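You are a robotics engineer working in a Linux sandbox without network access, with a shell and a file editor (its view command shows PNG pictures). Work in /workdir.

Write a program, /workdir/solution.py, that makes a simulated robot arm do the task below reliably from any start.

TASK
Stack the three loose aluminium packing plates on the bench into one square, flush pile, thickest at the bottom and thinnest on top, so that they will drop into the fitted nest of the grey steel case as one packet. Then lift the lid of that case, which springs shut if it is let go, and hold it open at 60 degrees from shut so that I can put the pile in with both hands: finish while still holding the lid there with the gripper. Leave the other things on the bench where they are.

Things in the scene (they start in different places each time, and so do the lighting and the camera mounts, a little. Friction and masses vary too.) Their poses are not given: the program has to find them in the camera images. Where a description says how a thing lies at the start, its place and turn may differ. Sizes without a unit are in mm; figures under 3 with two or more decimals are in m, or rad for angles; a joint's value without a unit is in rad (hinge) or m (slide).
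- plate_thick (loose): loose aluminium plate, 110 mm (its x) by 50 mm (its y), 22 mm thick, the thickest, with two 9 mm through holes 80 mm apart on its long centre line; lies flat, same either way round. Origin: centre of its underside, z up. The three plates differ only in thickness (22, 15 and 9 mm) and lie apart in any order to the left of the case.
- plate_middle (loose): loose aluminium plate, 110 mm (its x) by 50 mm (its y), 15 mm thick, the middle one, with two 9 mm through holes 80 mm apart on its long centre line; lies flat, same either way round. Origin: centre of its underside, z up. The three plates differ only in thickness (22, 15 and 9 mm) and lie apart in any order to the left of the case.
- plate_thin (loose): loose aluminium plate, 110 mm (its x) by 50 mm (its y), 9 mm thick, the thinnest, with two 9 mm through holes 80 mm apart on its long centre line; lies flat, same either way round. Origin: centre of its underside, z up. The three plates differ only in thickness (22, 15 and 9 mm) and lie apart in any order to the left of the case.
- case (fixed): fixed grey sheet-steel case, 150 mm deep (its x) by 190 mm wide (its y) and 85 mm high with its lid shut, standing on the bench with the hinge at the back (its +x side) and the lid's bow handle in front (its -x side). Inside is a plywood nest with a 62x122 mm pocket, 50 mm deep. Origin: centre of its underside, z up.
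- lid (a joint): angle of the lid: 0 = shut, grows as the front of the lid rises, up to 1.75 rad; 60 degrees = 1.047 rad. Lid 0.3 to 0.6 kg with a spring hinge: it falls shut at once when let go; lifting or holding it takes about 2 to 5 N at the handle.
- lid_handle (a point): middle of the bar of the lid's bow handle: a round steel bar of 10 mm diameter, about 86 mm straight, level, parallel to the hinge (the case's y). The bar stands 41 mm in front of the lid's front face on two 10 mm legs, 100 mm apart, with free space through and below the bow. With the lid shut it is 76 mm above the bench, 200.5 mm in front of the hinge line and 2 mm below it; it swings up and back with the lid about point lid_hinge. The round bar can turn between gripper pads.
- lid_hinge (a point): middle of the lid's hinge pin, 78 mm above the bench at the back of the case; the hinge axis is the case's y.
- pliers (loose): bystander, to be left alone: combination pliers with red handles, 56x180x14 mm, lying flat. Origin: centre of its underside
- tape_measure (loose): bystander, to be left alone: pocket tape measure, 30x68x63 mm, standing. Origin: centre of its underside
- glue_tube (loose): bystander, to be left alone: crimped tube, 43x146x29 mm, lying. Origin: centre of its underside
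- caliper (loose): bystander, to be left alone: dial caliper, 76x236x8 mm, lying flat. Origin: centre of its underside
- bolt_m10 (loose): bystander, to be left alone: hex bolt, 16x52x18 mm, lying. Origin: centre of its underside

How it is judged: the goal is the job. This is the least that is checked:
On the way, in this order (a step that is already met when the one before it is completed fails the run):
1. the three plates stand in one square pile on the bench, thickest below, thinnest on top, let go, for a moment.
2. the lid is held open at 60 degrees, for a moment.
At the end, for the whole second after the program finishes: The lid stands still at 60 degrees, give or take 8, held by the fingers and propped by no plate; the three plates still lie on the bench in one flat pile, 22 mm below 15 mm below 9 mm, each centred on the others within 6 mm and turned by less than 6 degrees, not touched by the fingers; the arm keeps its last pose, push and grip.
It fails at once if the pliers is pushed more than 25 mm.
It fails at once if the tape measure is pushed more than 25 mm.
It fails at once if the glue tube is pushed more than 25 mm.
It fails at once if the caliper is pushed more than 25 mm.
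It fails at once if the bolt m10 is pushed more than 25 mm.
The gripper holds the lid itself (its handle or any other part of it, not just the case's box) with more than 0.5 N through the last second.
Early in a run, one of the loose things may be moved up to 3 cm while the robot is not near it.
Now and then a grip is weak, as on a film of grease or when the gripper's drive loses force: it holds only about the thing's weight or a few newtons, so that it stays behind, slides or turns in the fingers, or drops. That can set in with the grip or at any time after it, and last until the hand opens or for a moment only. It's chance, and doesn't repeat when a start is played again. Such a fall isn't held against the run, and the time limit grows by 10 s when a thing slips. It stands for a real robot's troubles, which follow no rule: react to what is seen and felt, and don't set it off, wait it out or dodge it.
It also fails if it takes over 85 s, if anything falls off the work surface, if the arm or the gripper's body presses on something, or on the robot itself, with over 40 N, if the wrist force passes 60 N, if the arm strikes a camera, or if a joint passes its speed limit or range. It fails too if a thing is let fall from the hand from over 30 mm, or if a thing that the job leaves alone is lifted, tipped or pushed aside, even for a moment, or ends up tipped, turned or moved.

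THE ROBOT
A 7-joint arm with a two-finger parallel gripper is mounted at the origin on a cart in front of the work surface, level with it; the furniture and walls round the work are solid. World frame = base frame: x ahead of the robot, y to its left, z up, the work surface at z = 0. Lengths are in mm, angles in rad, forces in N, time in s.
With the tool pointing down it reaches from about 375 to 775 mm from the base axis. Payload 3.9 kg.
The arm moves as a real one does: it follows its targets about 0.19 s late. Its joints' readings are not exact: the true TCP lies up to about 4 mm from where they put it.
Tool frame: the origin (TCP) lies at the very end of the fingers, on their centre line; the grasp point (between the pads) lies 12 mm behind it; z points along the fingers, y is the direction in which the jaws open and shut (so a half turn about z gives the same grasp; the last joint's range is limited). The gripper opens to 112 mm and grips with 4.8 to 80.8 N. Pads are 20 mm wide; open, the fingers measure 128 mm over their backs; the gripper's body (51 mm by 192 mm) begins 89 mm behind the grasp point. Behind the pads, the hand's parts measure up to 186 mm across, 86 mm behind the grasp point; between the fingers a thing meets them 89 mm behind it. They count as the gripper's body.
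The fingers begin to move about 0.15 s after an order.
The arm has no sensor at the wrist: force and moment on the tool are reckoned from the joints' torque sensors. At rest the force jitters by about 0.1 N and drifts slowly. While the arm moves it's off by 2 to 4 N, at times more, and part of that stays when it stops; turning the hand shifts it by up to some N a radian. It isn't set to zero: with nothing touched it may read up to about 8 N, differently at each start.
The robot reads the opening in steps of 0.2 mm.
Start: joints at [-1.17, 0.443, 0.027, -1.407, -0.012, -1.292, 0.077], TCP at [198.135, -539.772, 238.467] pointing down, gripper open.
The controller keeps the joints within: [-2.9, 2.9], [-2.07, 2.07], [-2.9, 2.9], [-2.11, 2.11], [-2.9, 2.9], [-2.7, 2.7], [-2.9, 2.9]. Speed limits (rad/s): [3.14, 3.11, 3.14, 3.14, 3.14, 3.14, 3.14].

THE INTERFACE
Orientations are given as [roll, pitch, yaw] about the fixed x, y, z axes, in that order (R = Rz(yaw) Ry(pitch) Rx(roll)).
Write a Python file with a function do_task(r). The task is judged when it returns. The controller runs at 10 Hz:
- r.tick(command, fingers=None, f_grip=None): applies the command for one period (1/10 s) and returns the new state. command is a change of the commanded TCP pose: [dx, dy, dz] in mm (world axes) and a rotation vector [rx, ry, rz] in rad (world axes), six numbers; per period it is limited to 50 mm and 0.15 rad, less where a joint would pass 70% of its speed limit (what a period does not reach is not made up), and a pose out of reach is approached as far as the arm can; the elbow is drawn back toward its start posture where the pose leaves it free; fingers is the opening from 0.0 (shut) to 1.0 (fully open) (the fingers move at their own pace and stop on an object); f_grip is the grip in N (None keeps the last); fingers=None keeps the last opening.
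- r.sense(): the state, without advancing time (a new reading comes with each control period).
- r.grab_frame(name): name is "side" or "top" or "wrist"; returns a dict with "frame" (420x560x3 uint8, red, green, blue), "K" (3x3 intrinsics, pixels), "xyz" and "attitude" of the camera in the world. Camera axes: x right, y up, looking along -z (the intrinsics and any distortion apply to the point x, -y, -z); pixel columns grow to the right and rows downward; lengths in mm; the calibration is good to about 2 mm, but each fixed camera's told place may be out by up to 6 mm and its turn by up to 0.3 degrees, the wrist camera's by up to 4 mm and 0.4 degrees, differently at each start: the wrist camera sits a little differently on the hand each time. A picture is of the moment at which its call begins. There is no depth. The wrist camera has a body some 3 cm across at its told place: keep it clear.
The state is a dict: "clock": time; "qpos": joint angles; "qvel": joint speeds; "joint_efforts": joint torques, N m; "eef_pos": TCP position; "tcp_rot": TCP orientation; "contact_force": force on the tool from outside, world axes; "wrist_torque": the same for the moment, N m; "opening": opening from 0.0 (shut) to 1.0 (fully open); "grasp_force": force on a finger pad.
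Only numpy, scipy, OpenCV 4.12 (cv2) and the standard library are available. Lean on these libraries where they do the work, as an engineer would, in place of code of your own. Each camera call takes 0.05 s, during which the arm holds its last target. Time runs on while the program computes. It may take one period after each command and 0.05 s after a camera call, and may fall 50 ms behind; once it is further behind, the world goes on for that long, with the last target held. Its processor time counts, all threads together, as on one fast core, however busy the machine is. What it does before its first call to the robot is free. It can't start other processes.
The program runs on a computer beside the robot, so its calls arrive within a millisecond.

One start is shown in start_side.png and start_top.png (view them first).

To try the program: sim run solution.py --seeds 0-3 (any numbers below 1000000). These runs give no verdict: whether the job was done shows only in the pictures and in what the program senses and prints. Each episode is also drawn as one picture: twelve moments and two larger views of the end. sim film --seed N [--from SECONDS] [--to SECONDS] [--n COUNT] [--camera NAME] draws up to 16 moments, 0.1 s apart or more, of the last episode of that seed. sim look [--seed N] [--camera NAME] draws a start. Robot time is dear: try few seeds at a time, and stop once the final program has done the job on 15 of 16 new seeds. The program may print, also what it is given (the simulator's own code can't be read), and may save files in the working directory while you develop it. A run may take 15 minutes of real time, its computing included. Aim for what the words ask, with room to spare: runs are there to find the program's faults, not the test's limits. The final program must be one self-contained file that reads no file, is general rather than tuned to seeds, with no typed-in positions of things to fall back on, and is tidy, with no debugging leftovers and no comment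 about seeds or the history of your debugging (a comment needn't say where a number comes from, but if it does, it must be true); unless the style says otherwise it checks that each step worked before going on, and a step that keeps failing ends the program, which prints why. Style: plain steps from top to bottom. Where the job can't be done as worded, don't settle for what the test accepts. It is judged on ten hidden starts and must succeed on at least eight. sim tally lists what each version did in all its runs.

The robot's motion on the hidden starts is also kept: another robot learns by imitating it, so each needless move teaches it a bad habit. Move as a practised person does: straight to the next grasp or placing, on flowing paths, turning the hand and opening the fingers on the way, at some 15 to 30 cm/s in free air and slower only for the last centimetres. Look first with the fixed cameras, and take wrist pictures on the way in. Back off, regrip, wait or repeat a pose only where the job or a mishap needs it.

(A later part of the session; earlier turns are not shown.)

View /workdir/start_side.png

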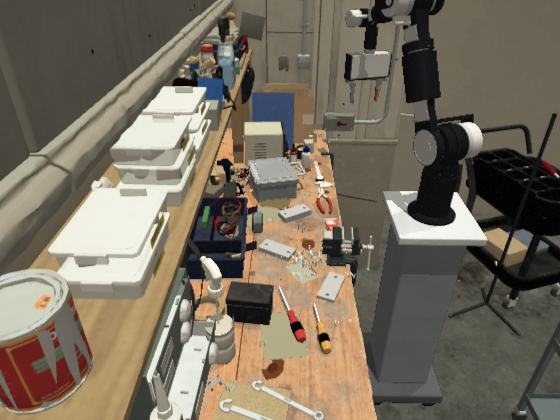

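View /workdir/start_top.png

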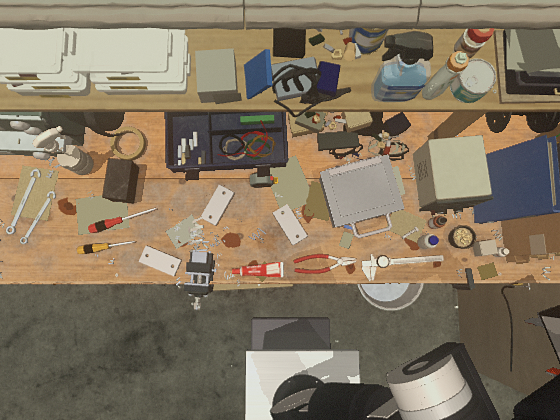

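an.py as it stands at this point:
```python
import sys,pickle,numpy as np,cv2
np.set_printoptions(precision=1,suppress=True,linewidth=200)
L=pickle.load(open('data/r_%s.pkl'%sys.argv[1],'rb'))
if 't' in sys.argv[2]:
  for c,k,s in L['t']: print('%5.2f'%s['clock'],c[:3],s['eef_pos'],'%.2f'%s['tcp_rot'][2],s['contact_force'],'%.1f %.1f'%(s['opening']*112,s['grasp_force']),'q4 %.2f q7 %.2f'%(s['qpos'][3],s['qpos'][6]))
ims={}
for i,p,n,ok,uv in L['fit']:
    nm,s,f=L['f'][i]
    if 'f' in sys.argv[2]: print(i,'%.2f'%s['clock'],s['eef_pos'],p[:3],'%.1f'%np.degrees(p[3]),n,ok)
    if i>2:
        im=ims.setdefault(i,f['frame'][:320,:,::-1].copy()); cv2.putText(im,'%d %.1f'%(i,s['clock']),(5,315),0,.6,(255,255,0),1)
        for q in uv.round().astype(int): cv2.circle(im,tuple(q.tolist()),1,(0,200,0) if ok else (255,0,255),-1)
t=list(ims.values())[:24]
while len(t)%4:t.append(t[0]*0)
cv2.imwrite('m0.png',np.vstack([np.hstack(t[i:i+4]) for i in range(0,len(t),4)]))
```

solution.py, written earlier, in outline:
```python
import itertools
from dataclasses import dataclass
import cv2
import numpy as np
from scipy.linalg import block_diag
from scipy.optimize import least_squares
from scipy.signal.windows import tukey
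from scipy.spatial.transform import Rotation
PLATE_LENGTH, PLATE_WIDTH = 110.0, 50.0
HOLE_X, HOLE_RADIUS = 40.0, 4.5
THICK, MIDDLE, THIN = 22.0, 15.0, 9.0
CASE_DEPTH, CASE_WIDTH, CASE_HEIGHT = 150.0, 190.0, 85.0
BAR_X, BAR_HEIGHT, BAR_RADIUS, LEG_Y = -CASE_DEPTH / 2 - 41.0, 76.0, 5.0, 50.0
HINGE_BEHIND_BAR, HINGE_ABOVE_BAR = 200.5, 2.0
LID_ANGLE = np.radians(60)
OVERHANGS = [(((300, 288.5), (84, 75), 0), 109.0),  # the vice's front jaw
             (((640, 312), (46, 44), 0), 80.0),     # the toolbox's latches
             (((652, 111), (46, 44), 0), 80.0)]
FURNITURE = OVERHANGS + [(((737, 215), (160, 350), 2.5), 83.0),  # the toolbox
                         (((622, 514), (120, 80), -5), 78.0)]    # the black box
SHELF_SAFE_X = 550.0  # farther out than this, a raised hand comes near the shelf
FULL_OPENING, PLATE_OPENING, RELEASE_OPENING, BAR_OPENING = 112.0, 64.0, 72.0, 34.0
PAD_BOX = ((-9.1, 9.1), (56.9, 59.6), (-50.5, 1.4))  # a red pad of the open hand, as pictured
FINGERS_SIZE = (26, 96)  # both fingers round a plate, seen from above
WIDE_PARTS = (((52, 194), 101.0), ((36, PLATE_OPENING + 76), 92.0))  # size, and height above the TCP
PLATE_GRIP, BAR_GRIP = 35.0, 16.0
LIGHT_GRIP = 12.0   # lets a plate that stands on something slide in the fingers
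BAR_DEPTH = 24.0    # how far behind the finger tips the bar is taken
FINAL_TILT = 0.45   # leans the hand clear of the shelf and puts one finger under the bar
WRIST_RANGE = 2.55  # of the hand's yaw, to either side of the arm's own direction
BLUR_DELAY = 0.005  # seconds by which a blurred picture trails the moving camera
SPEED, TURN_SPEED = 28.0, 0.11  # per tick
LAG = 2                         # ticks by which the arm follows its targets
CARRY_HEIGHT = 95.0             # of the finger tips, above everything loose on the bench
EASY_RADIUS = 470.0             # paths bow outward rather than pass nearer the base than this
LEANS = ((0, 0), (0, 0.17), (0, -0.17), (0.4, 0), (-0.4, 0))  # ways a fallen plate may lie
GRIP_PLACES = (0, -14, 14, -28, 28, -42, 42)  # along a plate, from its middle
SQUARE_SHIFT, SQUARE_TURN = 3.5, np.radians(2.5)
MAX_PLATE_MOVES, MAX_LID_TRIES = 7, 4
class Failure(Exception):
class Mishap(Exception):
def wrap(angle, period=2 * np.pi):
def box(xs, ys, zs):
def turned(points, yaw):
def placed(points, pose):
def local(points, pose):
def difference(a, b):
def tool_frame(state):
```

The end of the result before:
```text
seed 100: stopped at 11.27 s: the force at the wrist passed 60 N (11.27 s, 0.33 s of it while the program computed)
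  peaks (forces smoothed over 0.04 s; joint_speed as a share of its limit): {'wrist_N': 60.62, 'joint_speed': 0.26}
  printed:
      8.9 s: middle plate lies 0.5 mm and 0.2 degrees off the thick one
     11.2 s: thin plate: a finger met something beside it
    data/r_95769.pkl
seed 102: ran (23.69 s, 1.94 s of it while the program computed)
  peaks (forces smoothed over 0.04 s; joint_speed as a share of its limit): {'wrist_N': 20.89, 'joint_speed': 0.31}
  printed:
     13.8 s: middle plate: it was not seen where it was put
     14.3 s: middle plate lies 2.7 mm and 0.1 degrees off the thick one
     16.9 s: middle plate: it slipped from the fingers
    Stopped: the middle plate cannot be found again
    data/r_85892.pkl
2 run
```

```bash
cd /workdir && python an.py 95769 tf | awk '$1>9.3 || NF<14' | tail -60; cp m0.png m1.png
```

```bash
cd /workdir && python an.py 85892 f | head -90; python an.py 85892 t | sed -n 50,175p; cp m0.png m2.png
```

View /workdir/m1.png

View /workdir/m2.png

```text
 9.32 [6.2 0.3 3.3] [440.6 394.2 111.1] 1.20 [ 2.8 -0.4 -1.6] 65.8 0.0 q4 -1.56 q7 -0.34
 9.43 [10.7  1.2  0. ] [443.8 394.6 116.8] 1.17 [ 2.   0.6 -1.5] 64.2 0.0 q4 -1.54 q7 -0.32
 9.53 [13.3  2.1  0. ] [451.6 395.9 123.6] 1.12 [ 2.5  1.7 -1.2] 63.9 0.0 q4 -1.52 q7 -0.29
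 9.62 [13.3  2.8  0. ] [462.4 397.6 126.2] 1.05 [ 2.7  0.8 -0.7] 63.9 0.0 q4 -1.48 q7 -0.23
 9.72 [13.2  2.9  0. ] [474.5 399.5 126.5] 0.96 [ 4.2  1.6 -0.7] 63.9 0.0 q4 -1.44 q7 -0.16
 9.82 [13.2  2.9 -1.6] [487.4 402.  126.4] 0.87 [ 2.2  1.7 -1. ] 63.9 0.0 q4 -1.40 q7 -0.09
 9.93 [13.2  2.9 -5.6] [500.6 404.8 125.8] 0.77 [2.5 0.9 0.2] 63.9 0.0 q4 -1.35 q7 -0.01
10.03 [ 12.8   2.8 -10.1] [513.5 408.2 123.1] 0.67 [ 4.4 -0.6 -0.7] 63.9 0.0 q4 -1.31 q7 0.07
10.12 [  9.9   2.2 -13.1] [526.  412.  116.9] 0.58 [ 3.3  0.6 -1.5] 63.9 0.0 q4 -1.26 q7 0.15
10.22 [  5.5   1.2 -13.1] [536.5 415.6 106.9] 0.50 [ 3.   1.5 -0.9] 63.9 0.0 q4 -1.23 q7 0.22
10.38 [  2.1  -0.1 -11.2] [544.7 417.9  89.5] 0.41 [ 3.4  1.9 -0.2] 63.9 0.0 q4 -1.20 q7 0.29
10.47 [ 1.1 -0.9 -9.6] [549.1 418.7  79.8] 0.39 [ 3.9 -0.7 -0.3] 63.9 0.0 q4 -1.20 q7 0.32
10.57 [ 0.5 -0.5 -8.9] [553.3 417.7  69.4] 0.37 [ 3.4 -0.8 -0.1] 63.9 0.0 q4 -1.20 q7 0.33
10.68 [ 0.   0.  -9.5] [557.3 416.2  59.8] 0.36 [ 3.9  0.2 -1. ] 63.9 0.0 q4 -1.20 q7 0.33
10.78 [ 0.   0.  -9.8] [557.8 414.   49. ] 0.36 [ 3.6 -0.7 -2. ] 63.9 0.0 q4 -1.21 q7 0.34
10.88 [ 0.   0.  -9.5] [557.3 413.6  38.1] 0.36 [ 3.1  2.2 -0.7] 63.9 0.0 q4 -1.22 q7 0.34
10.97 [ 0.   0.  -7.3] [556.7 413.8  27.9] 0.36 [ 3.4  1.  -0.7] 63.9 0.0 q4 -1.22 q7 0.34
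11.07 [ 0.  0. -4.] [556.4 413.7  18.8] 0.36 [3.7 0.4 7. ] 63.9 5.5 q4 -1.23 q7 0.34
11.18 [ 0.   0.  -1.1] [556.7 413.8  17.9] 0.36 [-8.2 -5.4 53.6] 63.9 27.1 q4 -1.23 q7 0.34
2 0.15 [ 198.1 -539.4  237.8] [556.3 -92.5  85. ] -11.8 41 True
2 0.15 [ 198.1 -539.4  237.8] [570.5 392.7  15. ] 19.9 72 True
2 0.15 [ 198.1 -539.4  237.8] [554.8 181.3  15. ] 29.3 72 True
2 0.15 [ 198.1 -539.4  237.8] [436.7 385.6  15. ] 68.1 72 True
3 2.99 [507.5   1.7 209.6] [557.9 183.9  15.3] 29.9 5 False
3 2.99 [507.5   1.7 209.6] [556.4 194.1  14.8] 30.7 57 True
4 3.64 [548.6 164.2 108. ] [558.9 194.2  17.7] 31.0 52 True
4 3.64 [548.6 164.2 108. ] [559.4 194.1  18.9] 31.0 60 True
5 6.25 [488.3 302.1  96.3] [497.2 289.9 102.1] 48.9 17 True
5 6.25 [488.3 302.1  96.3] [435.1 381.9  26. ] 68.2 20 False
5 6.25 [488.3 302.1  96.3] [439.9 394.6  25.8] 68.5 37 True
6 9.00 [439.3 394.2  75.7] [440.4 394.4  40.5] 68.2 36 True
6 9.00 [439.3 394.2  75.7] [441.3 396.7  40.5] 68.3 29 True
6 9.00 [439.3 394.2  75.7] [438.4 389.   40.5] 68.4 22 False
6 9.00 [439.3 394.2  75.7] [440.7 395.   40.5] 68.2 27 False
6 9.00 [439.3 394.2  75.7] [441.4 396.7  40.5] 68.4 29 True
6 9.00 [439.3 394.2  75.7] [442.1 398.3  40.5] 68.5 30 True
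6 9.00 [439.3 394.2  75.7] [440.3 394.4  40.2] 68.2 36 True
6 9.00 [439.3 394.2  75.7] [440.  394.3  38.1] 68.2 36 True
7 9.22 [439.6 394.4 103.6] [571.2 391.6  12.9] 20.7 9 False
7 9.22 [439.6 394.4 103.6] [554.  415.9  12.5] 20.6 56 True
8 10.28 [540.  416.5 100.8] [556.1 414.1  12.1] 20.6 62 True
8 10.28 [540.  416.5 100.8] [556.1 414.1  12.1] 20.6 62 True
```

```text
2 0.15 [ 198.1 -539.4  237.8] [ 598.1 -105.5   85. ] -9.3 49 True
2 0.15 [ 198.1 -539.4  237.8] [583.2 317.9  15. ] 58.9 72 True
2 0.15 [ 198.1 -539.4  237.8] [546.8 120.3  15. ] 69.3 72 True
2 0.15 [ 198.1 -539.4  237.8] [438.6 260.6  15. ] 152.0 46 True
3 3.74 [556.2 219.3 177.6] [580.6 314.8  15.1] 57.3 6 False
3 3.74 [556.2 219.3 177.6] [576.1 314.8  16.2] 59.5 68 True
4 4.09 [563.9 287.7 127.8] [576.7 315.4  16.3] 59.5 68 True
4 4.09 [563.9 287.7 127.8] [576.7 315.4  16.3] 59.5 68 True
5 7.74 [495.2 275.5  98.1] [493.5 293.6 107.4] 109.0 28 True
5 7.74 [495.2 275.5  98.1] [438.5 260.9  23.1] 153.5 12 False
5 7.74 [495.2 275.5  98.1] [406.3 254.8  23.1] 170.2 5 False
6 7.89 [487.2 271.4  98.3] [482.1 288.2 107.1] 117.1 28 True
6 7.89 [487.2 271.4  98.3] [436.8 258.7  22.9] 149.0 7 False
6 7.89 [487.2 271.4  98.3] [413.3 255.   22.8] 175.1 14 False
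7 8.04 [480.2 267.9  98.2] [473.3 283.6 107.2] 123.6 23 True
7 8.04 [480.2 267.9  98.2] [438.2 260.5  22.8] 152.0 2 False
7 8.04 [480.2 267.9  98.2] [419.1 257.7  22.8] 176.0 11 False
8 10.09 [530.7 210.9 129.9] [514.5 220.3 138.9] 152.2 27 True
8 10.09 [530.7 210.9 129.9] [439.1 260.4  22.7] 151.1 7 False
8 10.09 [530.7 210.9 129.9] [394.3 260.8  22.7] 152.9 17 False
9 11.14 [447.8 153.1 128.8] [433.5 161.8 137.6] 152.0 30 True
9 11.14 [447.8 153.1 128.8] [438.1 259.8  22.6] 151.6 8 False
9 11.14 [447.8 153.1 128.8] [409.6 253.6  22.6] 152.9 46 True
10 13.89 [424.2 244.5  74.9] [408.4 253.6  37.6] 153.4 21 False
10 13.89 [424.2 244.5  74.9] [386.4 289.1  37.6] 162.5 12 False
10 13.89 [424.2 244.5  74.9] [415.4 250.2  37.6] 152.7 9 False
10 13.89 [424.2 244.5  74.9] [412.5 251.8  37.7] 151.9 13 False
10 13.89 [424.2 244.5  74.9] [408.6 253.8  37.6] 152.7 20 False
10 13.89 [424.2 244.5  74.9] [405.4 255.6  37.7] 152.0 17 False
11 14.34 [424.8 245.  117.5] [332.7 275.6   3.2] 86.7 23 False
11 14.34 [424.8 245.  117.5] [333.2 276.4   8. ] 87.7 20 False
11 14.34 [424.8 245.  117.5] [332.6 275.9   1.1] 85.8 19 False
11 14.34 [424.8 245.  117.5] [334.2 275.9   8.1] 86.9 27 False
11 14.34 [424.8 245.  117.5] [333.4 276.3  18.1] 82.7 13 False
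11 14.34 [424.8 245.  117.5] [334.9 310.2   3.8] 86.6 18 False
11 14.34 [424.8 245.  117.5] [334.6 310.2  -0.5] 87.2 22 False
11 14.34 [424.8 245.  117.5] [334.8 308.2   4.9] 85.5 19 False
11 14.34 [424.8 245.  117.5] [336.5 310.9   9.8] 86.7 18 False
11 14.34 [424.8 245.  117.5] [338.7 313.2  21.6] 86.4 12 False
11 14.34 [424.8 245.  117.5] [413.7 247.4  20.9] 152.5 31 False
11 14.34 [424.8 245.  117.5] [411.6 248.3  20.1] 154.3 32 False
11 14.34 [424.8 245.  117.5] [414.6 247.2  22.9] 150.9 18 False
11 14.34 [424.8 245.  117.5] [412.2 248.9  22.6] 155.9 14 False
11 14.34 [424.8 245.  117.5] [413.4 247.8  19.3] 153.2 15 False
11 14.34 [424.8 245.  117.5] [335.8 238.4  12. ] 94.8 16 False
11 14.34 [424.8 245.  117.5] [337.3 238.7  19.2] 93.9 15 False
11 14.34 [424.8 245.  117.5] [336.9 239.4  13.6] 94.5 15 False
11 14.34 [424.8 245.  117.5] [336.5 238.2  14.6] 95.3 15 False
11 14.34 [424.8 245.  117.5] [337.2 239.   15.4] 96.6 17 False
11 14.34 [424.8 245.  117.5] [407.5 255.2  44.8] 153.0 39 True
11 14.34 [424.8 245.  117.5] [406.9 254.6  39.1] 154.2 37 True
11 14.34 [424.8 245.  117.5] [409.1 255.7  51.6] 151.2 33 False
11 14.34 [424.8 245.  117.5] [407.6 255.   45.4] 153.0 20 False
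11 14.34 [424.8 245.  117.5] [407.1 250.6  39.3] 159.3 21 False
11 14.34 [424.8 245.  117.5] [340.7 294.5  33.6] 86.7 13 False
11 14.34 [424.8 245.  117.5] [341.8 296.2  38.2] 88.9 13 False
11 14.34 [424.8 245.  117.5] [339.  295.9  46.1] 91.8 12 False
11 14.34 [424.8 245.  117.5] [338.2 294.9  30.5] 89.3 17 False
11 14.34 [424.8 245.  117.5] [337.5 295.2  33.6] 88.0 18 False
11 14.34 [424.8 245.  117.5] [422.5 214.   40. ] 63.4 24 False
11 14.34 [424.8 245.  117.5] [422.6 214.8  42.4] 60.8 26 True
11 14.34 [424.8 245.  117.5] [422.7 212.3  35.3] 65.7 19 False
11 14.34 [424.8 245.  117.5] [422.2 214.2  34.2] 63.1 15 False
11 14.34 [424.8 245.  117.5] [423.9 213.3  30.6] 63.2 23 False
11 14.34 [424.8 245.  117.5] [444.4 236.4  45. ] 152.7 21 False
11 14.34 [424.8 245.  117.5] [444.  236.8  46.2] 154.4 20 False
11 14.34 [424.8 245.  117.5] [446.9 234.5  42. ] 150.9 25 True
11 14.34 [424.8 245.  117.5] [444.2 238.4  56. ] 152.4 18 False
11 14.34 [424.8 245.  117.5] [443.5 236.7  43.1] 157.4 9 False
12 15.04 [424.5 245.6 120.2] [407.5 255.2  44.9] 152.8 44 True
12 15.04 [424.5 245.6 120.2] [407.5 255.2  44.9] 152.8 44 True
12 15.04 [424.5 245.6 120.2] [411.5 253.1  44.8] 152.8 23 False
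12 15.04 [424.5 245.6 120.2] [407.7 255.2  44.8] 152.6 41 True
12 15.04 [424.5 245.6 120.2] [406.8 255.6  44.9] 152.5 32 False
12 15.04 [424.5 245.6 120.2] [401.8 258.2  44.8] 152.7 29 False
13 17.39 [409.4 252.7  50.6] [339.  275.3  15.5] 83.8 13 False
13 17.39 [409.4 252.7  50.6] [340.1 276.4  18.3] 84.6 13 False
13 17.39 [409.4 252.7  50.6] [338.9 272.8  27.6] 84.6 16 False
13 17.39 [409.4 252.7  50.6] [337.9 276.8  11.5] 83.6 6 False
13 17.39 [409.4 252.7  50.6] [337.4 275.5  12.8] 82.6 8 False
13 17.39 [409.4 252.7  50.6] [341.9 304.2  14. ] 83.2 13 False
13 17.39 [409.4 252.7  50.6] [342.3 306.1  19.1] 84.1 14 False
13 17.39 [409.4 252.7  50.6] [342.6 303.6  11.5] 85.9 15 False
13 17.39 [409.4 252.7  50.6] [340.7 305.6   9. ] 84.8 10 False
13 17.39 [409.4 252.7  50.6] [339.  305.5   9.1] 86.1 15 False
13 17.39 [409.4 252.7  50.6] [338.2 235.1  12.2] 92.4 14 False
13 17.39 [409.4 252.7  50.6] [339.6 236.   16.7] 88.6 16 False
13 17.39 [409.4 252.7  50.6] [338.4 237.4  15.5] 89.4 14 False
13 17.39 [409.4 252.7  50.6] [339.3 236.1  15.3] 93.2 14 False
13 17.39 [409.4 252.7  50.6] [337.3 235.9  15.2] 90.1 11 False
 5.39 [0.  0.  0.4] [568.7 302.5   7.4] 1.04 [ 3.  -1.4 -0.1] 61.3 0.0 q4 -1.49 q7 -0.31
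 5.49 [0.  0.  0.4] [567.8 302.1   6.5] 1.04 [ 3.1 -1.9  0.1] 50.4 0.0 q4 -1.49 q7 -0.32
 5.59 [0. 0. 0.] [567.6 302.    6.5] 1.04 [ 2.7 -2.1 -1.7] 49.7 12.0 q4 -1.49 q7 -0.32
 5.69 [0. 0. 0.] [568.  302.2   6.8] 1.04 [ 3.3 -1.9 -1.8] 49.7 12.0 q4 -1.49 q7 -0.33
 5.79 [0.  0.  3.5] [568.6 302.5   7.1] 1.04 [ 3.1 -1.7 -2.1] 49.7 35.0 q4 -1.49 q7 -0.33
 5.89 [0. 0. 9.] [569.4 303.1   8.1] 1.04 [ 2.5 -2.4 -1.8] 49.7 35.0 q4 -1.48 q7 -0.34
 5.99 [-1.2  0.   9. ] [568.7 303.1   9.8] 1.04 [ 1.5 -2.5 -3.5] 49.7 35.0 q4 -1.48 q7 -0.34
 6.09 [-3.8  0.   3.5] [567.5 302.5  16.6] 1.04 [ 2.6 -1.4 -4.7] 49.7 35.0 q4 -1.47 q7 -0.35
 6.19 [-5.  0.  0.] [567.1 303.2  25.4] 1.04 [ 3.5 -2.1 -3.5] 49.7 35.0 q4 -1.47 q7 -0.35
 6.29 [-3.8  0.   3.4] [566.4 304.6  32. ] 1.04 [ 3.3 -1.2 -1.9] 49.7 35.0 q4 -1.47 q7 -0.36
 6.39 [-1.2  0.  11. ] [561.2 304.1  34.8] 1.04 [ 2.3 -2.6 -4. ] 49.7 35.0 q4 -1.49 q7 -0.36
 6.49 [ 0.   0.  17.1] [557.3 303.6  40.4] 1.04 [ 3.5 -1.8 -3.5] 49.7 35.0 q4 -1.49 q7 -0.36
 6.59 [-0.8 -0.4 17.1] [553.4 302.1  50.7] 1.04 [ 0.5 -4.1 -4. ] 49.7 35.0 q4 -1.49 q7 -0.37
 6.69 [-2.7 -1.4 11. ] [552.5 301.7  65.6] 1.05 [ 3.7 -1.5 -3.4] 49.7 35.0 q4 -1.48 q7 -0.38
 6.79 [-5.  -2.5  3.4] [552.6 301.3  80.6] 1.07 [ 3.7 -0.6 -2.4] 49.7 35.0 q4 -1.47 q7 -0.40
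 6.89 [-6.4 -3.2  0. ] [551.7 300.8  91.7] 1.12 [ 2.9 -2.6 -2.1] 49.7 35.0 q4 -1.47 q7 -0.45
 6.99 [-6.6 -3.3  0. ] [546.2 300.7  96.5] 1.20 [ 3.7 -2.  -2.4] 49.7 35.0 q4 -1.49 q7 -0.53
 7.09 [-6.6 -3.3  0. ] [537.6 297.3  97.6] 1.29 [ 3.  -1.5 -1.1] 49.7 35.0 q4 -1.51 q7 -0.61
 7.19 [-6.6 -3.3  0. ] [531.2 293.9  98. ] 1.39 [ 3.1 -1.7 -2.2] 49.7 35.0 q4 -1.54 q7 -0.70
 7.29 [-6.6 -3.3  0. ] [524.7 290.5  98.1] 1.49 [ 4.8 -0.9 -1.1] 49.7 35.0 q4 -1.57 q7 -0.80
 7.39 [-6.6 -3.3  0. ] [518.2 287.2  98.2] 1.60 [ 2.1 -1.2 -1.6] 49.7 35.0 q4 -1.60 q7 -0.89
 7.49 [-6.6 -3.3  0. ] [511.6 283.8  98.2] 1.70 [ 3.1 -2.2 -2. ] 49.7 35.0 q4 -1.62 q7 -0.99
 7.59 [-6.6 -3.3  0. ] [505.  280.5  98.2] 1.80 [ 3.5 -2.7 -1.8] 49.7 35.0 q4 -1.65 q7 -1.09
 7.69 [-6.6 -3.3  0. ] [498.5 277.1  98.2] 1.91 [ 2.6 -1.7 -3.4] 49.7 35.0 q4 -1.67 q7 -1.18
 7.84 [-6.6 -3.3  0. ] [489.5 272.6  98.3] 2.05 [ 2.9 -2.4 -1.9] 49.7 35.0 q4 -1.71 q7 -1.31
 7.99 [-6.6 -3.3  0. ] [482.4 269.   98.2] 2.16 [ 3.9 -0.6 -3. ] 49.7 35.0 q4 -1.74 q7 -1.42
 8.14 [-6.6 -3.3 -1.6] [475.7 265.6  98.1] 2.27 [ 3.1 -1.4 -2.6] 49.7 35.0 q4 -1.76 q7 -1.52
 8.24 [-6.4 -3.2 -5.5] [471.2 263.3  97.3] 2.34 [ 2.7 -0.7 -3.2] 49.7 35.0 q4 -1.78 q7 -1.60
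 8.34 [-5.  -2.5 -9.4] [465.6 260.5  94.4] 2.43 [ 3.7 -1.1 -1.4] 49.7 35.0 q4 -1.80 q7 -1.68
 8.44 [ -2.7  -1.4 -11.1] [460.3 257.8  88.5] 2.52 [ 3.3 -2.1 -2.8] 49.7 35.0 q4 -1.83 q7 -1.76
 8.54 [-0.8 -0.4 -9.4] [456.9 256.4  82.1] 2.58 [ 3.  -2.9 -2.6] 49.7 35.0 q4 -1.85 q7 -1.82
 8.64 [ 0.   0.  -5.5] [455.8 255.7  74.9] 2.62 [ 2.6 -2.5 -1.5] 49.7 35.0 q4 -1.86 q7 -1.85
 8.74 [ 0.   0.  -1.6] [455.  253.8  65.7] 2.64 [ 2.9 -0.7 -1.5] 49.7 35.0 q4 -1.87 q7 -1.87
 8.84 [0.  0.  2.9] [453.9 252.2  58.2] 2.65 [ 1.  -0.3 -2.5] 49.7 35.0 q4 -1.88 q7 -1.88
 8.94 [0.  0.  9.8] [453.2 250.9  55.4] 2.65 [ 1.3 -1.6 -1.1] 49.7 35.0 q4 -1.88 q7 -1.89
 9.04 [ 0.   0.  16.6] [450.4 250.7  55.6] 2.66 [ 1.5 -1.  -3.7] 49.7 35.0 q4 -1.87 q7 -1.90
 9.14 [ 0.   0.  19.5] [449.3 250.2  64.2] 2.65 [ 3.6 -1.  -4.1] 49.7 35.0 q4 -1.86 q7 -1.91
 9.24 [ 2.9 -1.6 16.6] [450.8 250.9  80.7] 2.65 [ 3.5 -1.8 -3.8] 49.7 35.0 q4 -1.84 q7 -1.93
 9.34 [10.1 -5.4  9.8] [452.8 250.6  98.1] 2.66 [ 2.1 -0.7 -1.3] 49.7 35.0 q4 -1.82 q7 -1.94
 9.44 [17.2 -9.2  2.9] [457.7 249.8 112.5] 2.66 [ 2.  -0.2 -3.3] 49.7 35.0 q4 -1.80 q7 -1.97
 9.54 [ 20.1 -10.8   0. ] [468.3 246.3 122.9] 2.66 [ 1.4 -0.4 -2.4] 49.7 35.0 q4 -1.76 q7 -1.99
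 9.64 [17.2 -9.2  0. ] [485.2 238.7 129.9] 2.66 [ 1.3 -0.2 -1.3] 49.7 35.0 q4 -1.73 q7 -2.03
 9.74 [10.1 -5.4  0. ] [502.6 229.3 131.5] 2.66 [ 4.  -1.3 -1.7] 49.7 35.0 q4 -1.69 q7 -2.06
 9.84 [ 2.9 -1.6  0. ] [516.7 221.1 131.4] 2.66 [ 3.1 -0.7 -1.9] 49.7 35.0 q4 -1.66 q7 -2.08
 9.94 [0. 0. 0.] [525.6 215.4 130.8] 2.66 [ 2.6  0.7 -2.7] 49.7 35.0 q4 -1.63 q7 -2.10
10.04 [0. 0. 0.] [529.7 212.  130.1] 2.66 [ 1.4  0.1 -3.5] 49.7 35.0 q4 -1.62 q7 -2.11
10.19 [-2.2 -1.5  0. ] [532.2 208.7 129.7] 2.65 [ 2.4  0.  -3.8] 49.7 35.0 q4 -1.62 q7 -2.12
10.29 [-7.9 -5.1  0. ] [532.4 206.3 129.7] 2.65 [ 1.9 -1.  -2.9] 49.7 35.0 q4 -1.62 q7 -2.12
10.39 [-14.4  -9.3   0. ] [528.6 203.2 127.5] 2.65 [ 4.  -1.5 -2.6] 49.7 35.0 q4 -1.63 q7 -2.13
10.49 [-18.6 -12.1   0. ] [517.9 197.5 125.8] 2.65 [ 4.  -1.4 -3. ] 49.7 35.0 q4 -1.66 q7 -2.14
10.59 [-18.6 -12.1   0. ] [503.7 188.6 126.3] 2.65 [ 3.  -0.9 -2.5] 49.7 35.0 q4 -1.70 q7 -2.15
10.69 [-14.4  -9.3   0. ] [487.1 177.8 127. ] 2.65 [ 2.7 -1.2 -2.5] 49.7 35.0 q4 -1.76 q7 -2.17
10.79 [-7.9 -5.1  0. ] [471.  167.1 127.6] 2.65 [ 2.7 -2.4 -4.6] 49.7 35.0 q4 -1.81 q7 -2.18
10.89 [-2.2 -1.5  0. ] [458.7 159.1 128.1] 2.65 [ 3.1 -1.3 -2.5] 49.7 35.0 q4 -1.84 q7 -2.19
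10.99 [0. 0. 0.] [451.6 154.7 128.4] 2.65 [ 2.1 -1.3 -1.7] 49.7 35.0 q4 -1.87 q7 -2.20
11.09 [0. 0. 0.] [448.5 153.4 128.7] 2.65 [ 3.3 -0.5 -1.4] 49.7 35.0 q4 -1.87 q7 -2.20
11.24 [-0.8  3.4 -1.7] [447.  153.1 128.8] 2.65 [ 3.9 -1.  -1.1] 49.7 35.0 q4 -1.88 q7 -2.21
11.34 [-2.7 11.5 -5.9] [446.5 154.6 128.6] 2.66 [ 3.8 -2.3 -1.1] 49.7 35.0 q4 -1.88 q7 -2.21
11.44 [ -4.6  19.7 -10.6] [445.9 160.9 127.9] 2.65 [ 4.  -3.1 -1.4] 49.7 35.0 q4 -1.88 q7 -2.19
11.54 [ -5.4  23.  -13.8] [443.3 174.4 122.1] 2.65 [ 3.4 -1.2 -3.6] 49.7 35.0 q4 -1.88 q7 -2.17
11.64 [ -4.6  19.7 -14.2] [438.8 192.7 111.2] 2.65 [ 3.5 -1.9 -1.3] 49.7 35.0 q4 -1.89 q7 -2.13
11.74 [ -2.7  11.5 -13.8] [434.3 211.7  98.3] 2.65 [ 2.6 -2.3 -1.4] 49.7 35.0 q4 -1.89 q7 -2.09
11.84 [ -0.8   3.4 -11.6] [430.2 228.3  84.8] 2.66 [ 1.5 -0.1 -2.9] 49.7 35.0 q4 -1.89 q7 -2.05
11.94 [ 0.   0.  -8.8] [427.1 239.1  71.2] 2.66 [ 2.8 -1.3 -5.2] 49.7 35.0 q4 -1.90 q7 -2.03
12.04 [ 0.   0.  -6.3] [424.8 244.9  59.1] 2.67 [ 1.2 -1.5 -3.3] 49.7 35.0 q4 -1.90 q7 -2.03
12.14 [ 0.   0.  -4.7] [424.3 246.   49.9] 2.67 [ 2.7 -2.3 -3.9] 49.7 35.0 q4 -1.90 q7 -2.02
12.24 [ 0.   0.  -3.4] [424.8 245.2  43.4] 2.67 [ 3.1 -2.9 -3. ] 49.7 35.0 q4 -1.91 q7 -2.02
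12.34 [ 0.   0.  -1.7] [425.3 244.6  38.7] 2.67 [ 2.  -3.2 -3.2] 49.7 35.0 q4 -1.91 q7 -2.02
12.44 [ 0.  0. -1.] [425.7 244.2  35.6] 2.67 [ 2.  -1.3 -3.4] 49.7 35.0 q4 -1.91 q7 -2.03
12.54 [ 0.   0.  -1.1] [425.4 244.6  33.6] 2.67 [ 1.4 -1.1 -3.5] 49.7 35.0 q4 -1.91 q7 -2.03
12.64 [ 0.   0.  -1.1] [425.2 244.8  32.2] 2.67 [ 1.8 -0.4 -3. ] 49.7 35.0 q4 -1.91 q7 -2.03
12.74 [ 0.   0.  -1.1] [424.9 244.8  31. ] 2.67 [ 1.6 -0.9 -2.6] 49.7 12.0 q4 -1.91 q7 -2.03
12.84 [ 0.   0.  -1.1] [424.7 244.8  29.8] 2.67 [ 0.9 -1.5 -2.2] 49.7 12.0 q4 -1.91 q7 -2.04
12.94 [ 0.   0.  -1.1] [424.5 244.7  28.6] 2.67 [ 1.7 -0.9 -2.3] 49.7 12.0 q4 -1.91 q7 -2.04
13.04 [ 0.  0. -1.] [424.5 244.7  28. ] 2.67 [-0.8 -0.1 19.2] 49.7 12.0 q4 -1.91 q7 -2.04
13.14 [0.  0.  3.2] [424.5 244.6  27.9] 2.67 [-0.9 -0.  22. ] 50.0 12.0 q4 -1.91 q7 -2.04
13.24 [0. 0. 0.] [424.2 244.5  27.7] 2.67 [2.3 0.4 0.9] 52.6 0.0 q4 -1.91 q7 -2.05
13.34 [0. 0. 0.] [423.8 244.2  27.6] 2.67 [1.3 0.  0.6] 63.5 0.0 q4 -1.91 q7 -2.05
13.44 [0.  0.  3.4] [424.2 244.5  27.9] 2.67 [ 1.7 -0.7  0. ] 70.8 0.0 q4 -1.91 q7 -2.05
13.54 [ 0.   0.  11.5] [424.1 244.5  28.9] 2.67 [ 1.  -0.2  0.5] 71.7 0.0 q4 -1.91 q7 -2.05
13.64 [ 0.   0.  19.6] [422.7 243.6  32.6] 2.67 [ 0.2 -1.7 -1.9] 72.0 0.0 q4 -1.90 q7 -2.06
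13.74 [ 0.   0.  22.9] [423.  243.7  45.7] 2.67 [ 1.2 -1.3 -1.9] 72.0 0.0 q4 -1.89 q7 -2.06
13.84 [ 0.   0.  19.6] [423.8 244.2  64.7] 2.67 [ 2.8 -0.7 -1.1] 72.0 0.0 q4 -1.87 q7 -2.06
13.99 [0. 0. 8.] [425.1 245.   92.4] 2.67 [ 3.3 -1.7 -0.5] 72.0 0.0 q4 -1.85 q7 -2.06
14.09 [0.  0.  4.6] [424.8 244.9 103.4] 2.67 [ 2.2 -1.4 -0.9] 69.4 0.0 q4 -1.84 q7 -2.06
14.19 [0.  0.  1.7] [424.7 244.9 111.2] 2.67 [ 2.1 -2.1 -1.6] 64.6 0.0 q4 -1.83 q7 -2.06
14.29 [0. 0. 0.] [424.8 244.9 116.1] 2.67 [ 2.  -0.2 -0.3] 64.2 0.0 q4 -1.83 q7 -2.06
14.99 [-4.3  2.5 -1.7] [424.8 245.1 120.1] 2.67 [ 3.3 -2.2 -0.8] 63.9 0.0 q4 -1.82 q7 -2.07
15.14 [-8.6  4.9 -5.5] [423.3 247.4 120.5] 2.67 [ 2.8 -2.1 -0.7] 63.9 0.0 q4 -1.82 q7 -2.06
15.24 [-4.3  2.4 -8.6] [418.6 250.1 117.4] 2.67 [ 2.7 -2.3 -0. ] 63.9 0.0 q4 -1.83 q7 -2.05
15.34 [-0.  -0.  -9.7] [413.  253.3 112.5] 2.67 [ 1.9 -1.6  0.2] 63.9 0.0 q4 -1.85 q7 -2.04
15.44 [ 0.   0.  -9.5] [410.5 255.5 106.4] 2.67 [ 3.1 -1.3  0.6] 63.9 0.0 q4 -1.86 q7 -2.04
15.54 [ 0.   0.  -8.9] [409.1 255.7  96.4] 2.67 [ 3.4 -3.3  1.3] 63.9 0.0 q4 -1.87 q7 -2.04
15.64 [ 0.   0.  -9.3] [408.3 255.3  85.6] 2.67 [ 3.  -1.8 -0.2] 63.9 0.0 q4 -1.88 q7 -2.04
15.74 [ 0.   0.  -9.6] [408.  255.   75.4] 2.67 [ 3.2 -1.1  0.3] 63.9 0.0 q4 -1.89 q7 -2.04
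15.84 [ 0.   0.  -9.3] [407.8 254.9  65.6] 2.66 [ 4.  -2.  -0.3] 63.9 0.0 q4 -1.90 q7 -2.04
15.94 [ 0.   0.  -7.2] [407.7 254.8  56.1] 2.66 [ 3.1 -0.3 -0.6] 63.9 0.0 q4 -1.90 q7 -2.04
16.04 [ 0.  0. -4.] [407.5 254.7  47.5] 2.67 [ 3.9 -0.7 -0.4] 63.9 0.0 q4 -1.91 q7 -2.04
16.14 [ 0.   0.  -1.1] [407.4 254.7  41.2] 2.67 [ 3.3 -0.9  0. ] 63.9 0.0 q4 -1.92 q7 -2.04
16.24 [0. 0. 0.] [407.4 254.6  37.6] 2.67 [ 2.5 -0.6 -0.2] 63.9 0.0 q4 -1.92 q7 -2.04
16.34 [0.  0.  0.4] [407.5 254.8  36.3] 2.67 [ 1.6 -1.2  0.6] 61.3 0.0 q4 -1.92 q7 -2.04
16.44 [0.  0.  0.4] [407.5 254.7  36. ] 2.67 [ 0.7 -2.1  0.1] 50.4 0.2 q4 -1.92 q7 -2.04
16.54 [0. 0. 0.] [407.5 254.8  36.1] 2.67 [ 1.7 -1.  -1.6] 48.8 11.9 q4 -1.92 q7 -2.05
16.64 [0. 0. 0.] [407.3 254.8  36.1] 2.67 [ 1.8 -1.1 -2. ] 48.8 11.9 q4 -1.92 q7 -2.05
16.74 [ 0.5 -0.4  3.8] [407.5 254.7  36.4] 2.67 [ 0.2 -0.4 18.2] 46.6 42.1 q4 -1.92 q7 -2.05
16.84 [ 1.1 -0.8  7.6] [407.5 254.6  36.4] 2.67 [ 1.6  0.7 10.2] 46.6 38.4 q4 -1.92 q7 -2.05
16.94 [ 0.5 -0.4  3.8] [406.3 252.7  38.3] 2.67 [ 2.5 -1.3 -0.6] 32.7 0.0 q4 -1.91 q7 -2.05
17.04 [0. 0. 0.] [405.9 251.7  41.8] 2.67 [ 3.3 -2.1 -0.8] 8.3 0.0 q4 -1.91 q7 -2.05
17.14 [0. 0. 0.] [407.3 252.4  46.2] 2.67 [ 3.  -2.1 -0. ] 5.7 0.0 q4 -1.91 q7 -2.06
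17.24 [0. 0. 0.] [408.5 252.8  48.9] 2.67 [ 2.2 -1.2  0.1] 16.3 0.0 q4 -1.90 q7 -2.06
17.34 [0. 0. 0.] [409.2 252.7  50.2] 2.67 [ 2.9 -1.5  0.2] 28.7 0.0 q4 -1.90 q7 -2.06
18.08 [0.  0.  3.2] [409.6 253.2  51.6] 2.67 [ 2.6 -1.4 -0.6] 63.9 0.0 q4 -1.90 q7 -2.06
18.18 [ 0.   0.  11.2] [409.4 253.   53.1] 2.67 [ 3.5 -1.7 -0.9] 63.9 0.0 q4 -1.90 q7 -2.06
18.28 [ 0.   0.  20.3] [409.2 252.8  58.9] 2.67 [ 2.4 -1.6 -1.6] 63.9 0.0 q4 -1.89 q7 -2.06
18.38 [ 0.   0.  26.3] [409.1 253.   72. ] 2.67 [ 1.6 -0.4 -0.2] 63.9 0.0 q4 -1.88 q7 -2.06
18.48 [ 0.   0.  27.1] [409.2 253.6  92.1] 2.67 [ 1.9 -1.5 -0.8] 63.9 0.0 q4 -1.86 q7 -2.06
18.58 [ 0.   0.  26.3] [409.2 254.4 116.5] 2.67 [ 2.3 -1.9 -0.9] 63.9 0.0 q4 -1.84 q7 -2.06
18.68 [-0.8 -0.2 20.3] [409.  255.2 142.3] 2.67 [ 2.6 -0.7  1. ] 63.9 0.0 q4 -1.81 q7 -2.06
18.78 [-1.7 -0.4 11.2] [408.9 255.3 166. ] 2.67 [ 4.2 -1.5  1.1] 63.9 0.0 q4 -1.78 q7 -2.06
18.88 [-0.8 -0.2  3.2] [408. 255. 184.] 2.67 [ 2.2 -1.8  0.8] 63.9 0.0 q4 -1.76 q7 -2.05
18.98 [0. 0. 0.] [406.9 254.4 194.4] 2.67 [ 2.9 -0.8  0.4] 63.9 0.0 q4 -1.75 q7 -2.05
19.08 [0. 0. 0.] [406.3 253.4 198.5] 2.67 [ 2.4 -1.9  1.1] 63.9 0.0 q4 -1.74 q7 -2.05
19.18 [0. 0. 0.] [406.  252.9 199.5] 2.67 [ 2.9 -2.7  0.7] 63.9 0.0 q4 -1.74 q7 -2.05
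19.62 [ 2.9 -1.5  0. ] [406.3 252.4 200.2] 2.67 [ 3.5 -2.3  0.1] 63.9 0.0 q4 -1.74 q7 -2.05
19.72 [10.  -5.1  0. ] [407.1 252.7 201. ] 2.67 [ 2.2 -2.8  0.5] 63.9 0.0 q4 -1.73 q7 -2.05
19.82 [17.1 -8.8  0. ] [412.2 251.8 204. ] 2.68 [ 1.6 -1.4  0.4] 63.9 0.0 q4 -1.73 q7 -2.06
```

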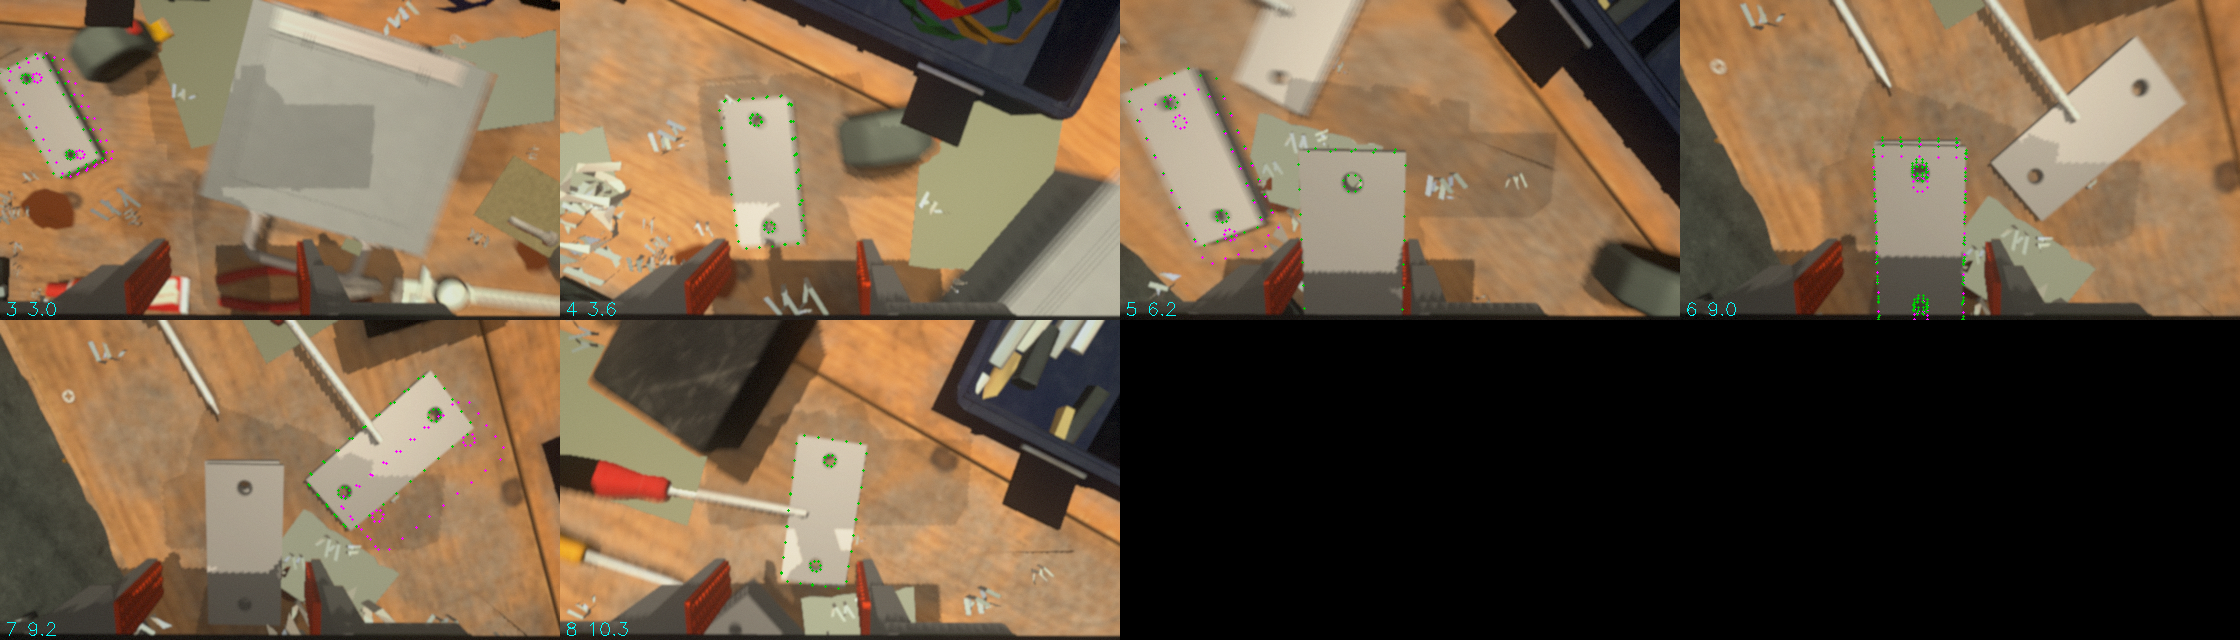

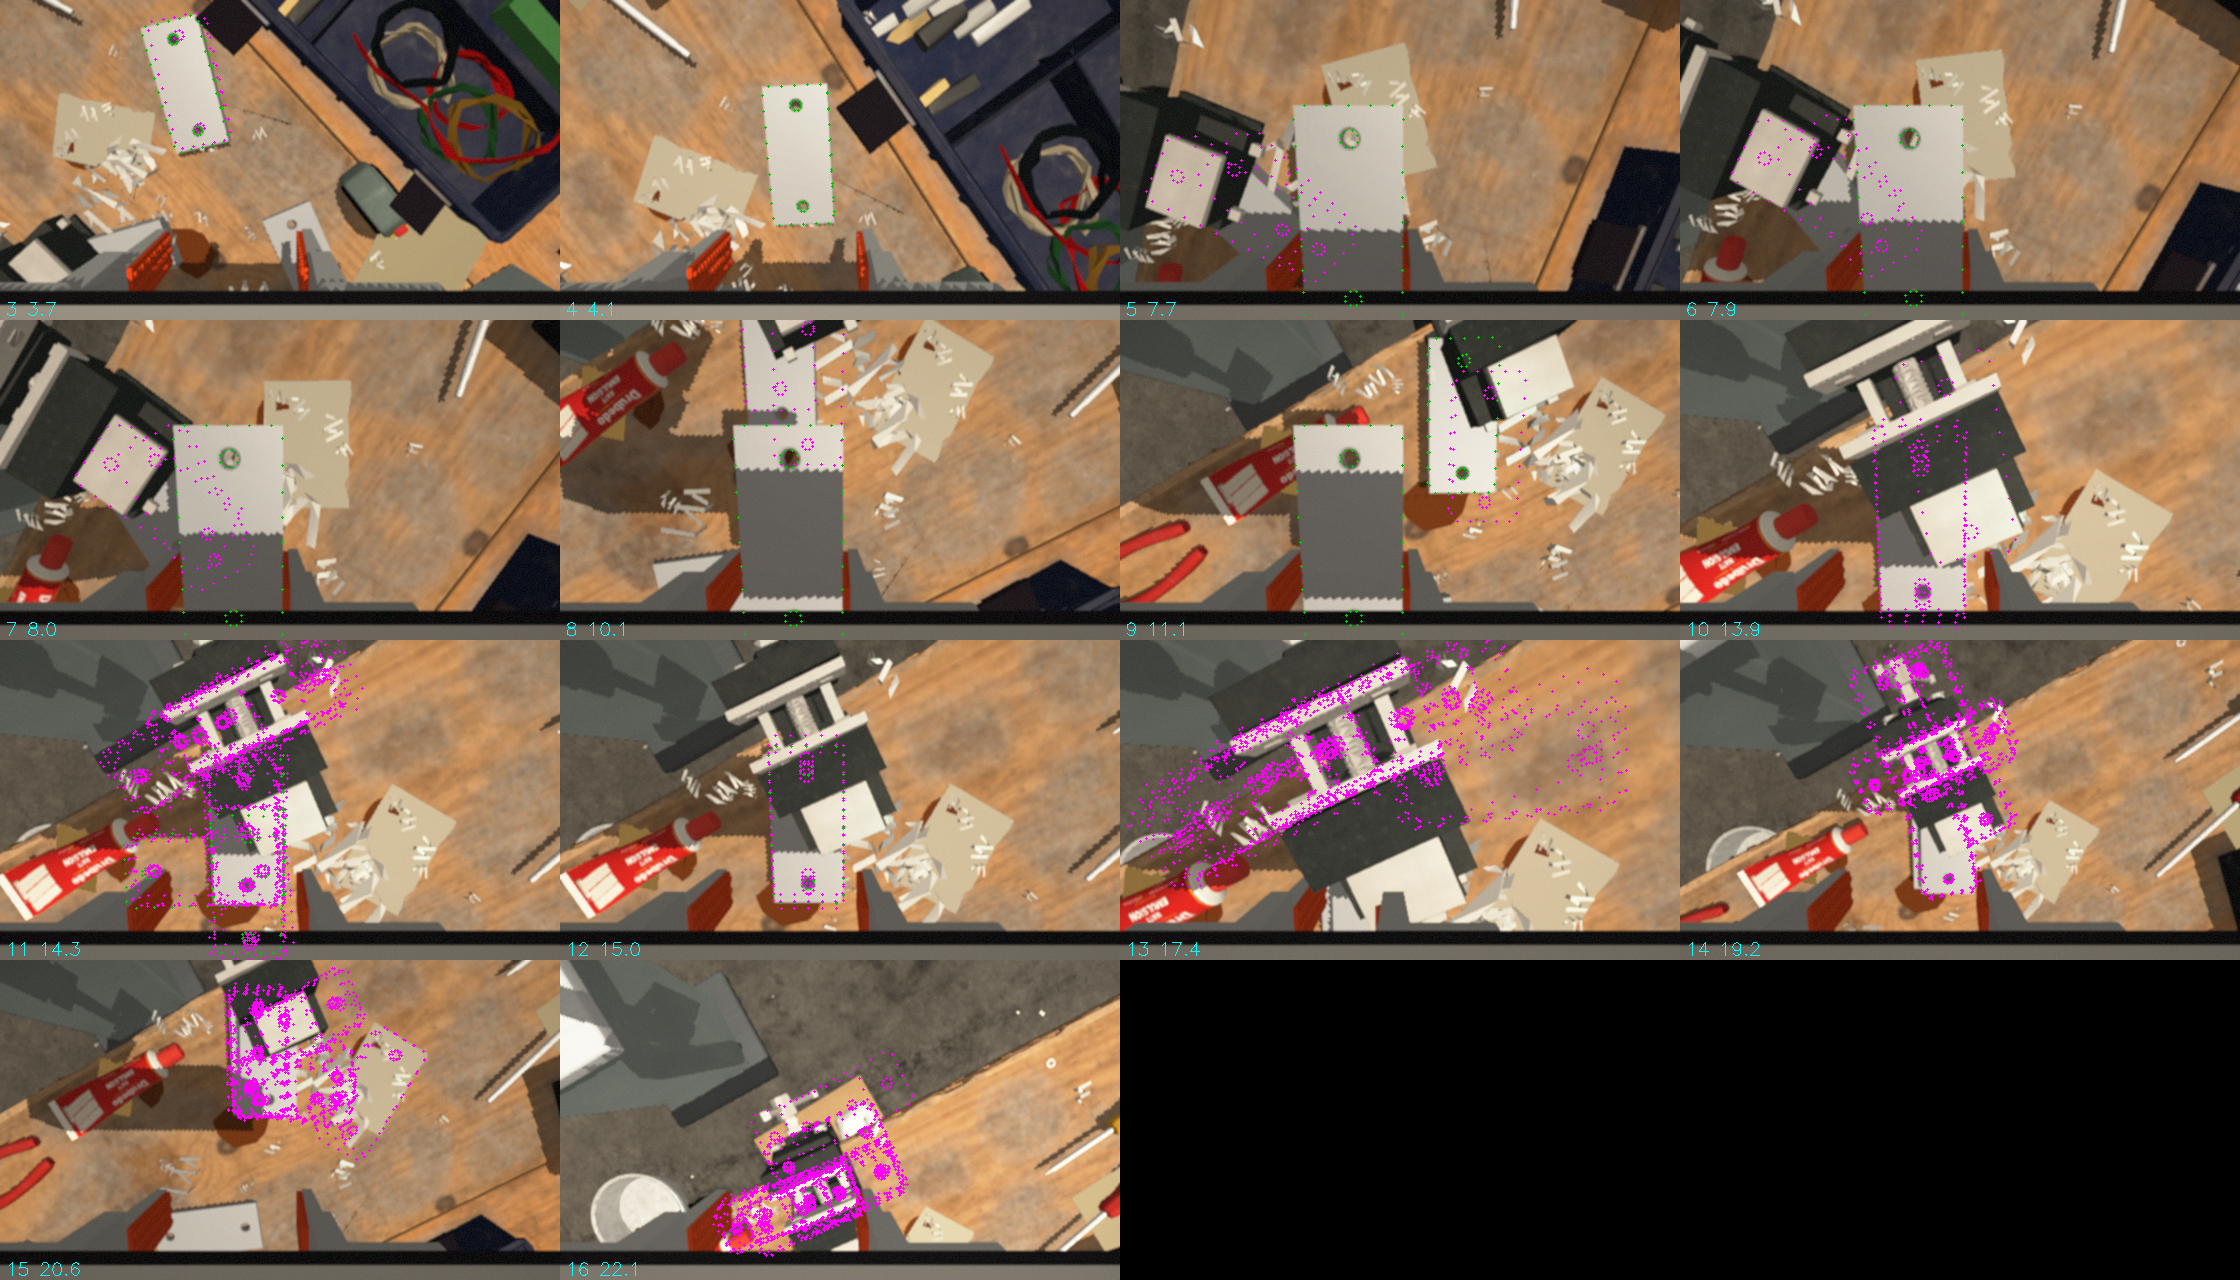

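```bash
cd /workdir && cat ex.py | tail -50; cat u.py; cat > mp.py <<'E'
import pickle,numpy as np,cv2
from solution import *
from u import G
g=G(); print(type(g[0]), g[0].keys() if hasattr(g[0],'keys') else len(g[0]))
E
python mp.py
```

```text
        bar = arm.pose[:3] + BAR_DEPTH * up
        hinge = bar + HINGE_BEHIND_BAR * back + HINGE_ABOVE_BAR * up
        lean = FINAL_TILT * np.sign(np.sin(self.case[3] - yaw))
        speeds = np.r_[tukey(26, 0.6)[1:], np.zeros(5)]
        for share in np.cumsum(speeds) / speeds.sum():
            c, s = np.cos(share * LID_ANGLE), np.sin(share * LID_ANGLE)
            outward, lid_up = s * up - c * back, c * up + s * back
            pull = (arm.state["contact_force"] - rest) @ outward
            hinge = hinge + outward * np.clip(0.04 * (pull - np.clip(pull, -4, 4)), -1.5, 1.5)
            bar = hinge + HINGE_BEHIND_BAR * outward - HINGE_ABOVE_BAR * lid_up
            tilt = lean * share ** 1.5
            depth = BAR_DEPTH - BAR_RADIUS * (share * LID_ANGLE + abs(tilt))  # it rolls on the lower pad
            arm.step_to(np.r_[bar + facing(yaw, tilt).apply([0, 0, depth]), yaw, tilt])

    def hold_lid_open(self):
        arm = self.arm
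        for _ in range(MAX_LID_TRIES):
            try:
                self.swing_lid(self.grip_handle())
                if arm.opening > 2 * BAR_RADIUS + 3 or arm.state["grasp_force"] < BAR_GRIP / 3:
                    self.say("the grip on the bar is weak; gripping again while the lower finger carries it")
                    arm.open(max(arm.opening + 10, BAR_OPENING))
                    arm.close_on(2 * BAR_RADIUS, BAR_GRIP)
                return
            except Mishap as mishap:
                self.say(f"handle: {mishap}")
                arm.let_go_and_brake(BAR_OPENING)
        raise Failure(f"the lid is not open after {MAX_LID_TRIES} tries")


def do_task(r):
    try:
        job = Job(r)
        job.stack_plates()
        job.hold_lid_open()
        job.say("the pile is made and the lid is held open")
    except Failure as failure:
        print(f"Stopped: {failure}")
_close=Arm.close_on
def close_on(self,w,g):
    self.tick(3); z=self.pose[2]; f0=self.resting_force()[2]; zz=self.state['eef_pos'][2]
    while self.state['contact_force'][2]-f0<5 and self.pose[2]>-6: self.step_to(self.pose-[0,0,.8,0,0])
    print('touch at',self.state['eef_pos'][2],'from',zz)
    self.step_to(np.r_[self.pose[:2],z,self.pose[3:]]); self.tick(3); _close(self,w,g)
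Arm.close_on=close_on
def do_task(r):
    j=Job(r); t,m,n=j.plates
    load=j.pick(m,t); zg=j.arm.state['eef_pos'][2]; j.arm.to_height(70); j.arm.tick(8)
    v,hand=j.camera.picture(); held=np.r_[placed(load[:3],hand),hand[3]]
    o=fit(v,plate_edges(held,v.eye,15),held,(4,1,2,.01),(9,3,2)); print('inhand bench',o.pose[2]-hand[2]+zg-15,o.found)
import pickle,glob,cv2,numpy as np
from scipy.spatial.transform import Rotation as Rot
def G(): return [pickle.load(open(f,'rb'))[1] for f in sorted(glob.glob('data/g_*.pkl'))]
def Rc(f): return Rot.from_euler('xyz',f['attitude']).as_matrix()@np.diag([1,-1,-1])
def proj(f,P):
    q=(np.asarray(P,float)-f['xyz'])@Rc(f)@f['K'].T
    return q[...,:2]/q[...,2:]
def ray(f,uv): return Rc(f)@np.linalg.inv(f['K'])@np.array([*uv,1.])
def back(f,uv,z):
    d=ray(f,uv);return f['xyz']+d*(z-f['xyz'][2])/d[2]
def tri(f,uv,g,uv2):
    a,b=ray(f,uv),ray(g,uv2)
    t=np.linalg.lstsq(np.c_[a,-b],g['xyz']-f['xyz'],rcond=None)[0]
    return f['xyz']+a*t[0],g['xyz']+b*t[1]
def ortho(f,z,x0=280,x1=800,y0=-350,y1=620,s=1.):
    X,Y=np.meshgrid(np.arange(x1,x0,-s),np.arange(y1,y0,-s),indexing='ij')
    uv=proj(f,np.stack([X,Y,X*0+z],-1)).astype(np.float32)
    return cv2.remap(f['frame'],uv[...,0],uv[...,1],cv2.INTER_CUBIC)
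<class 'dict'> dict_keys(['top', 'side', 'wrist'])
```

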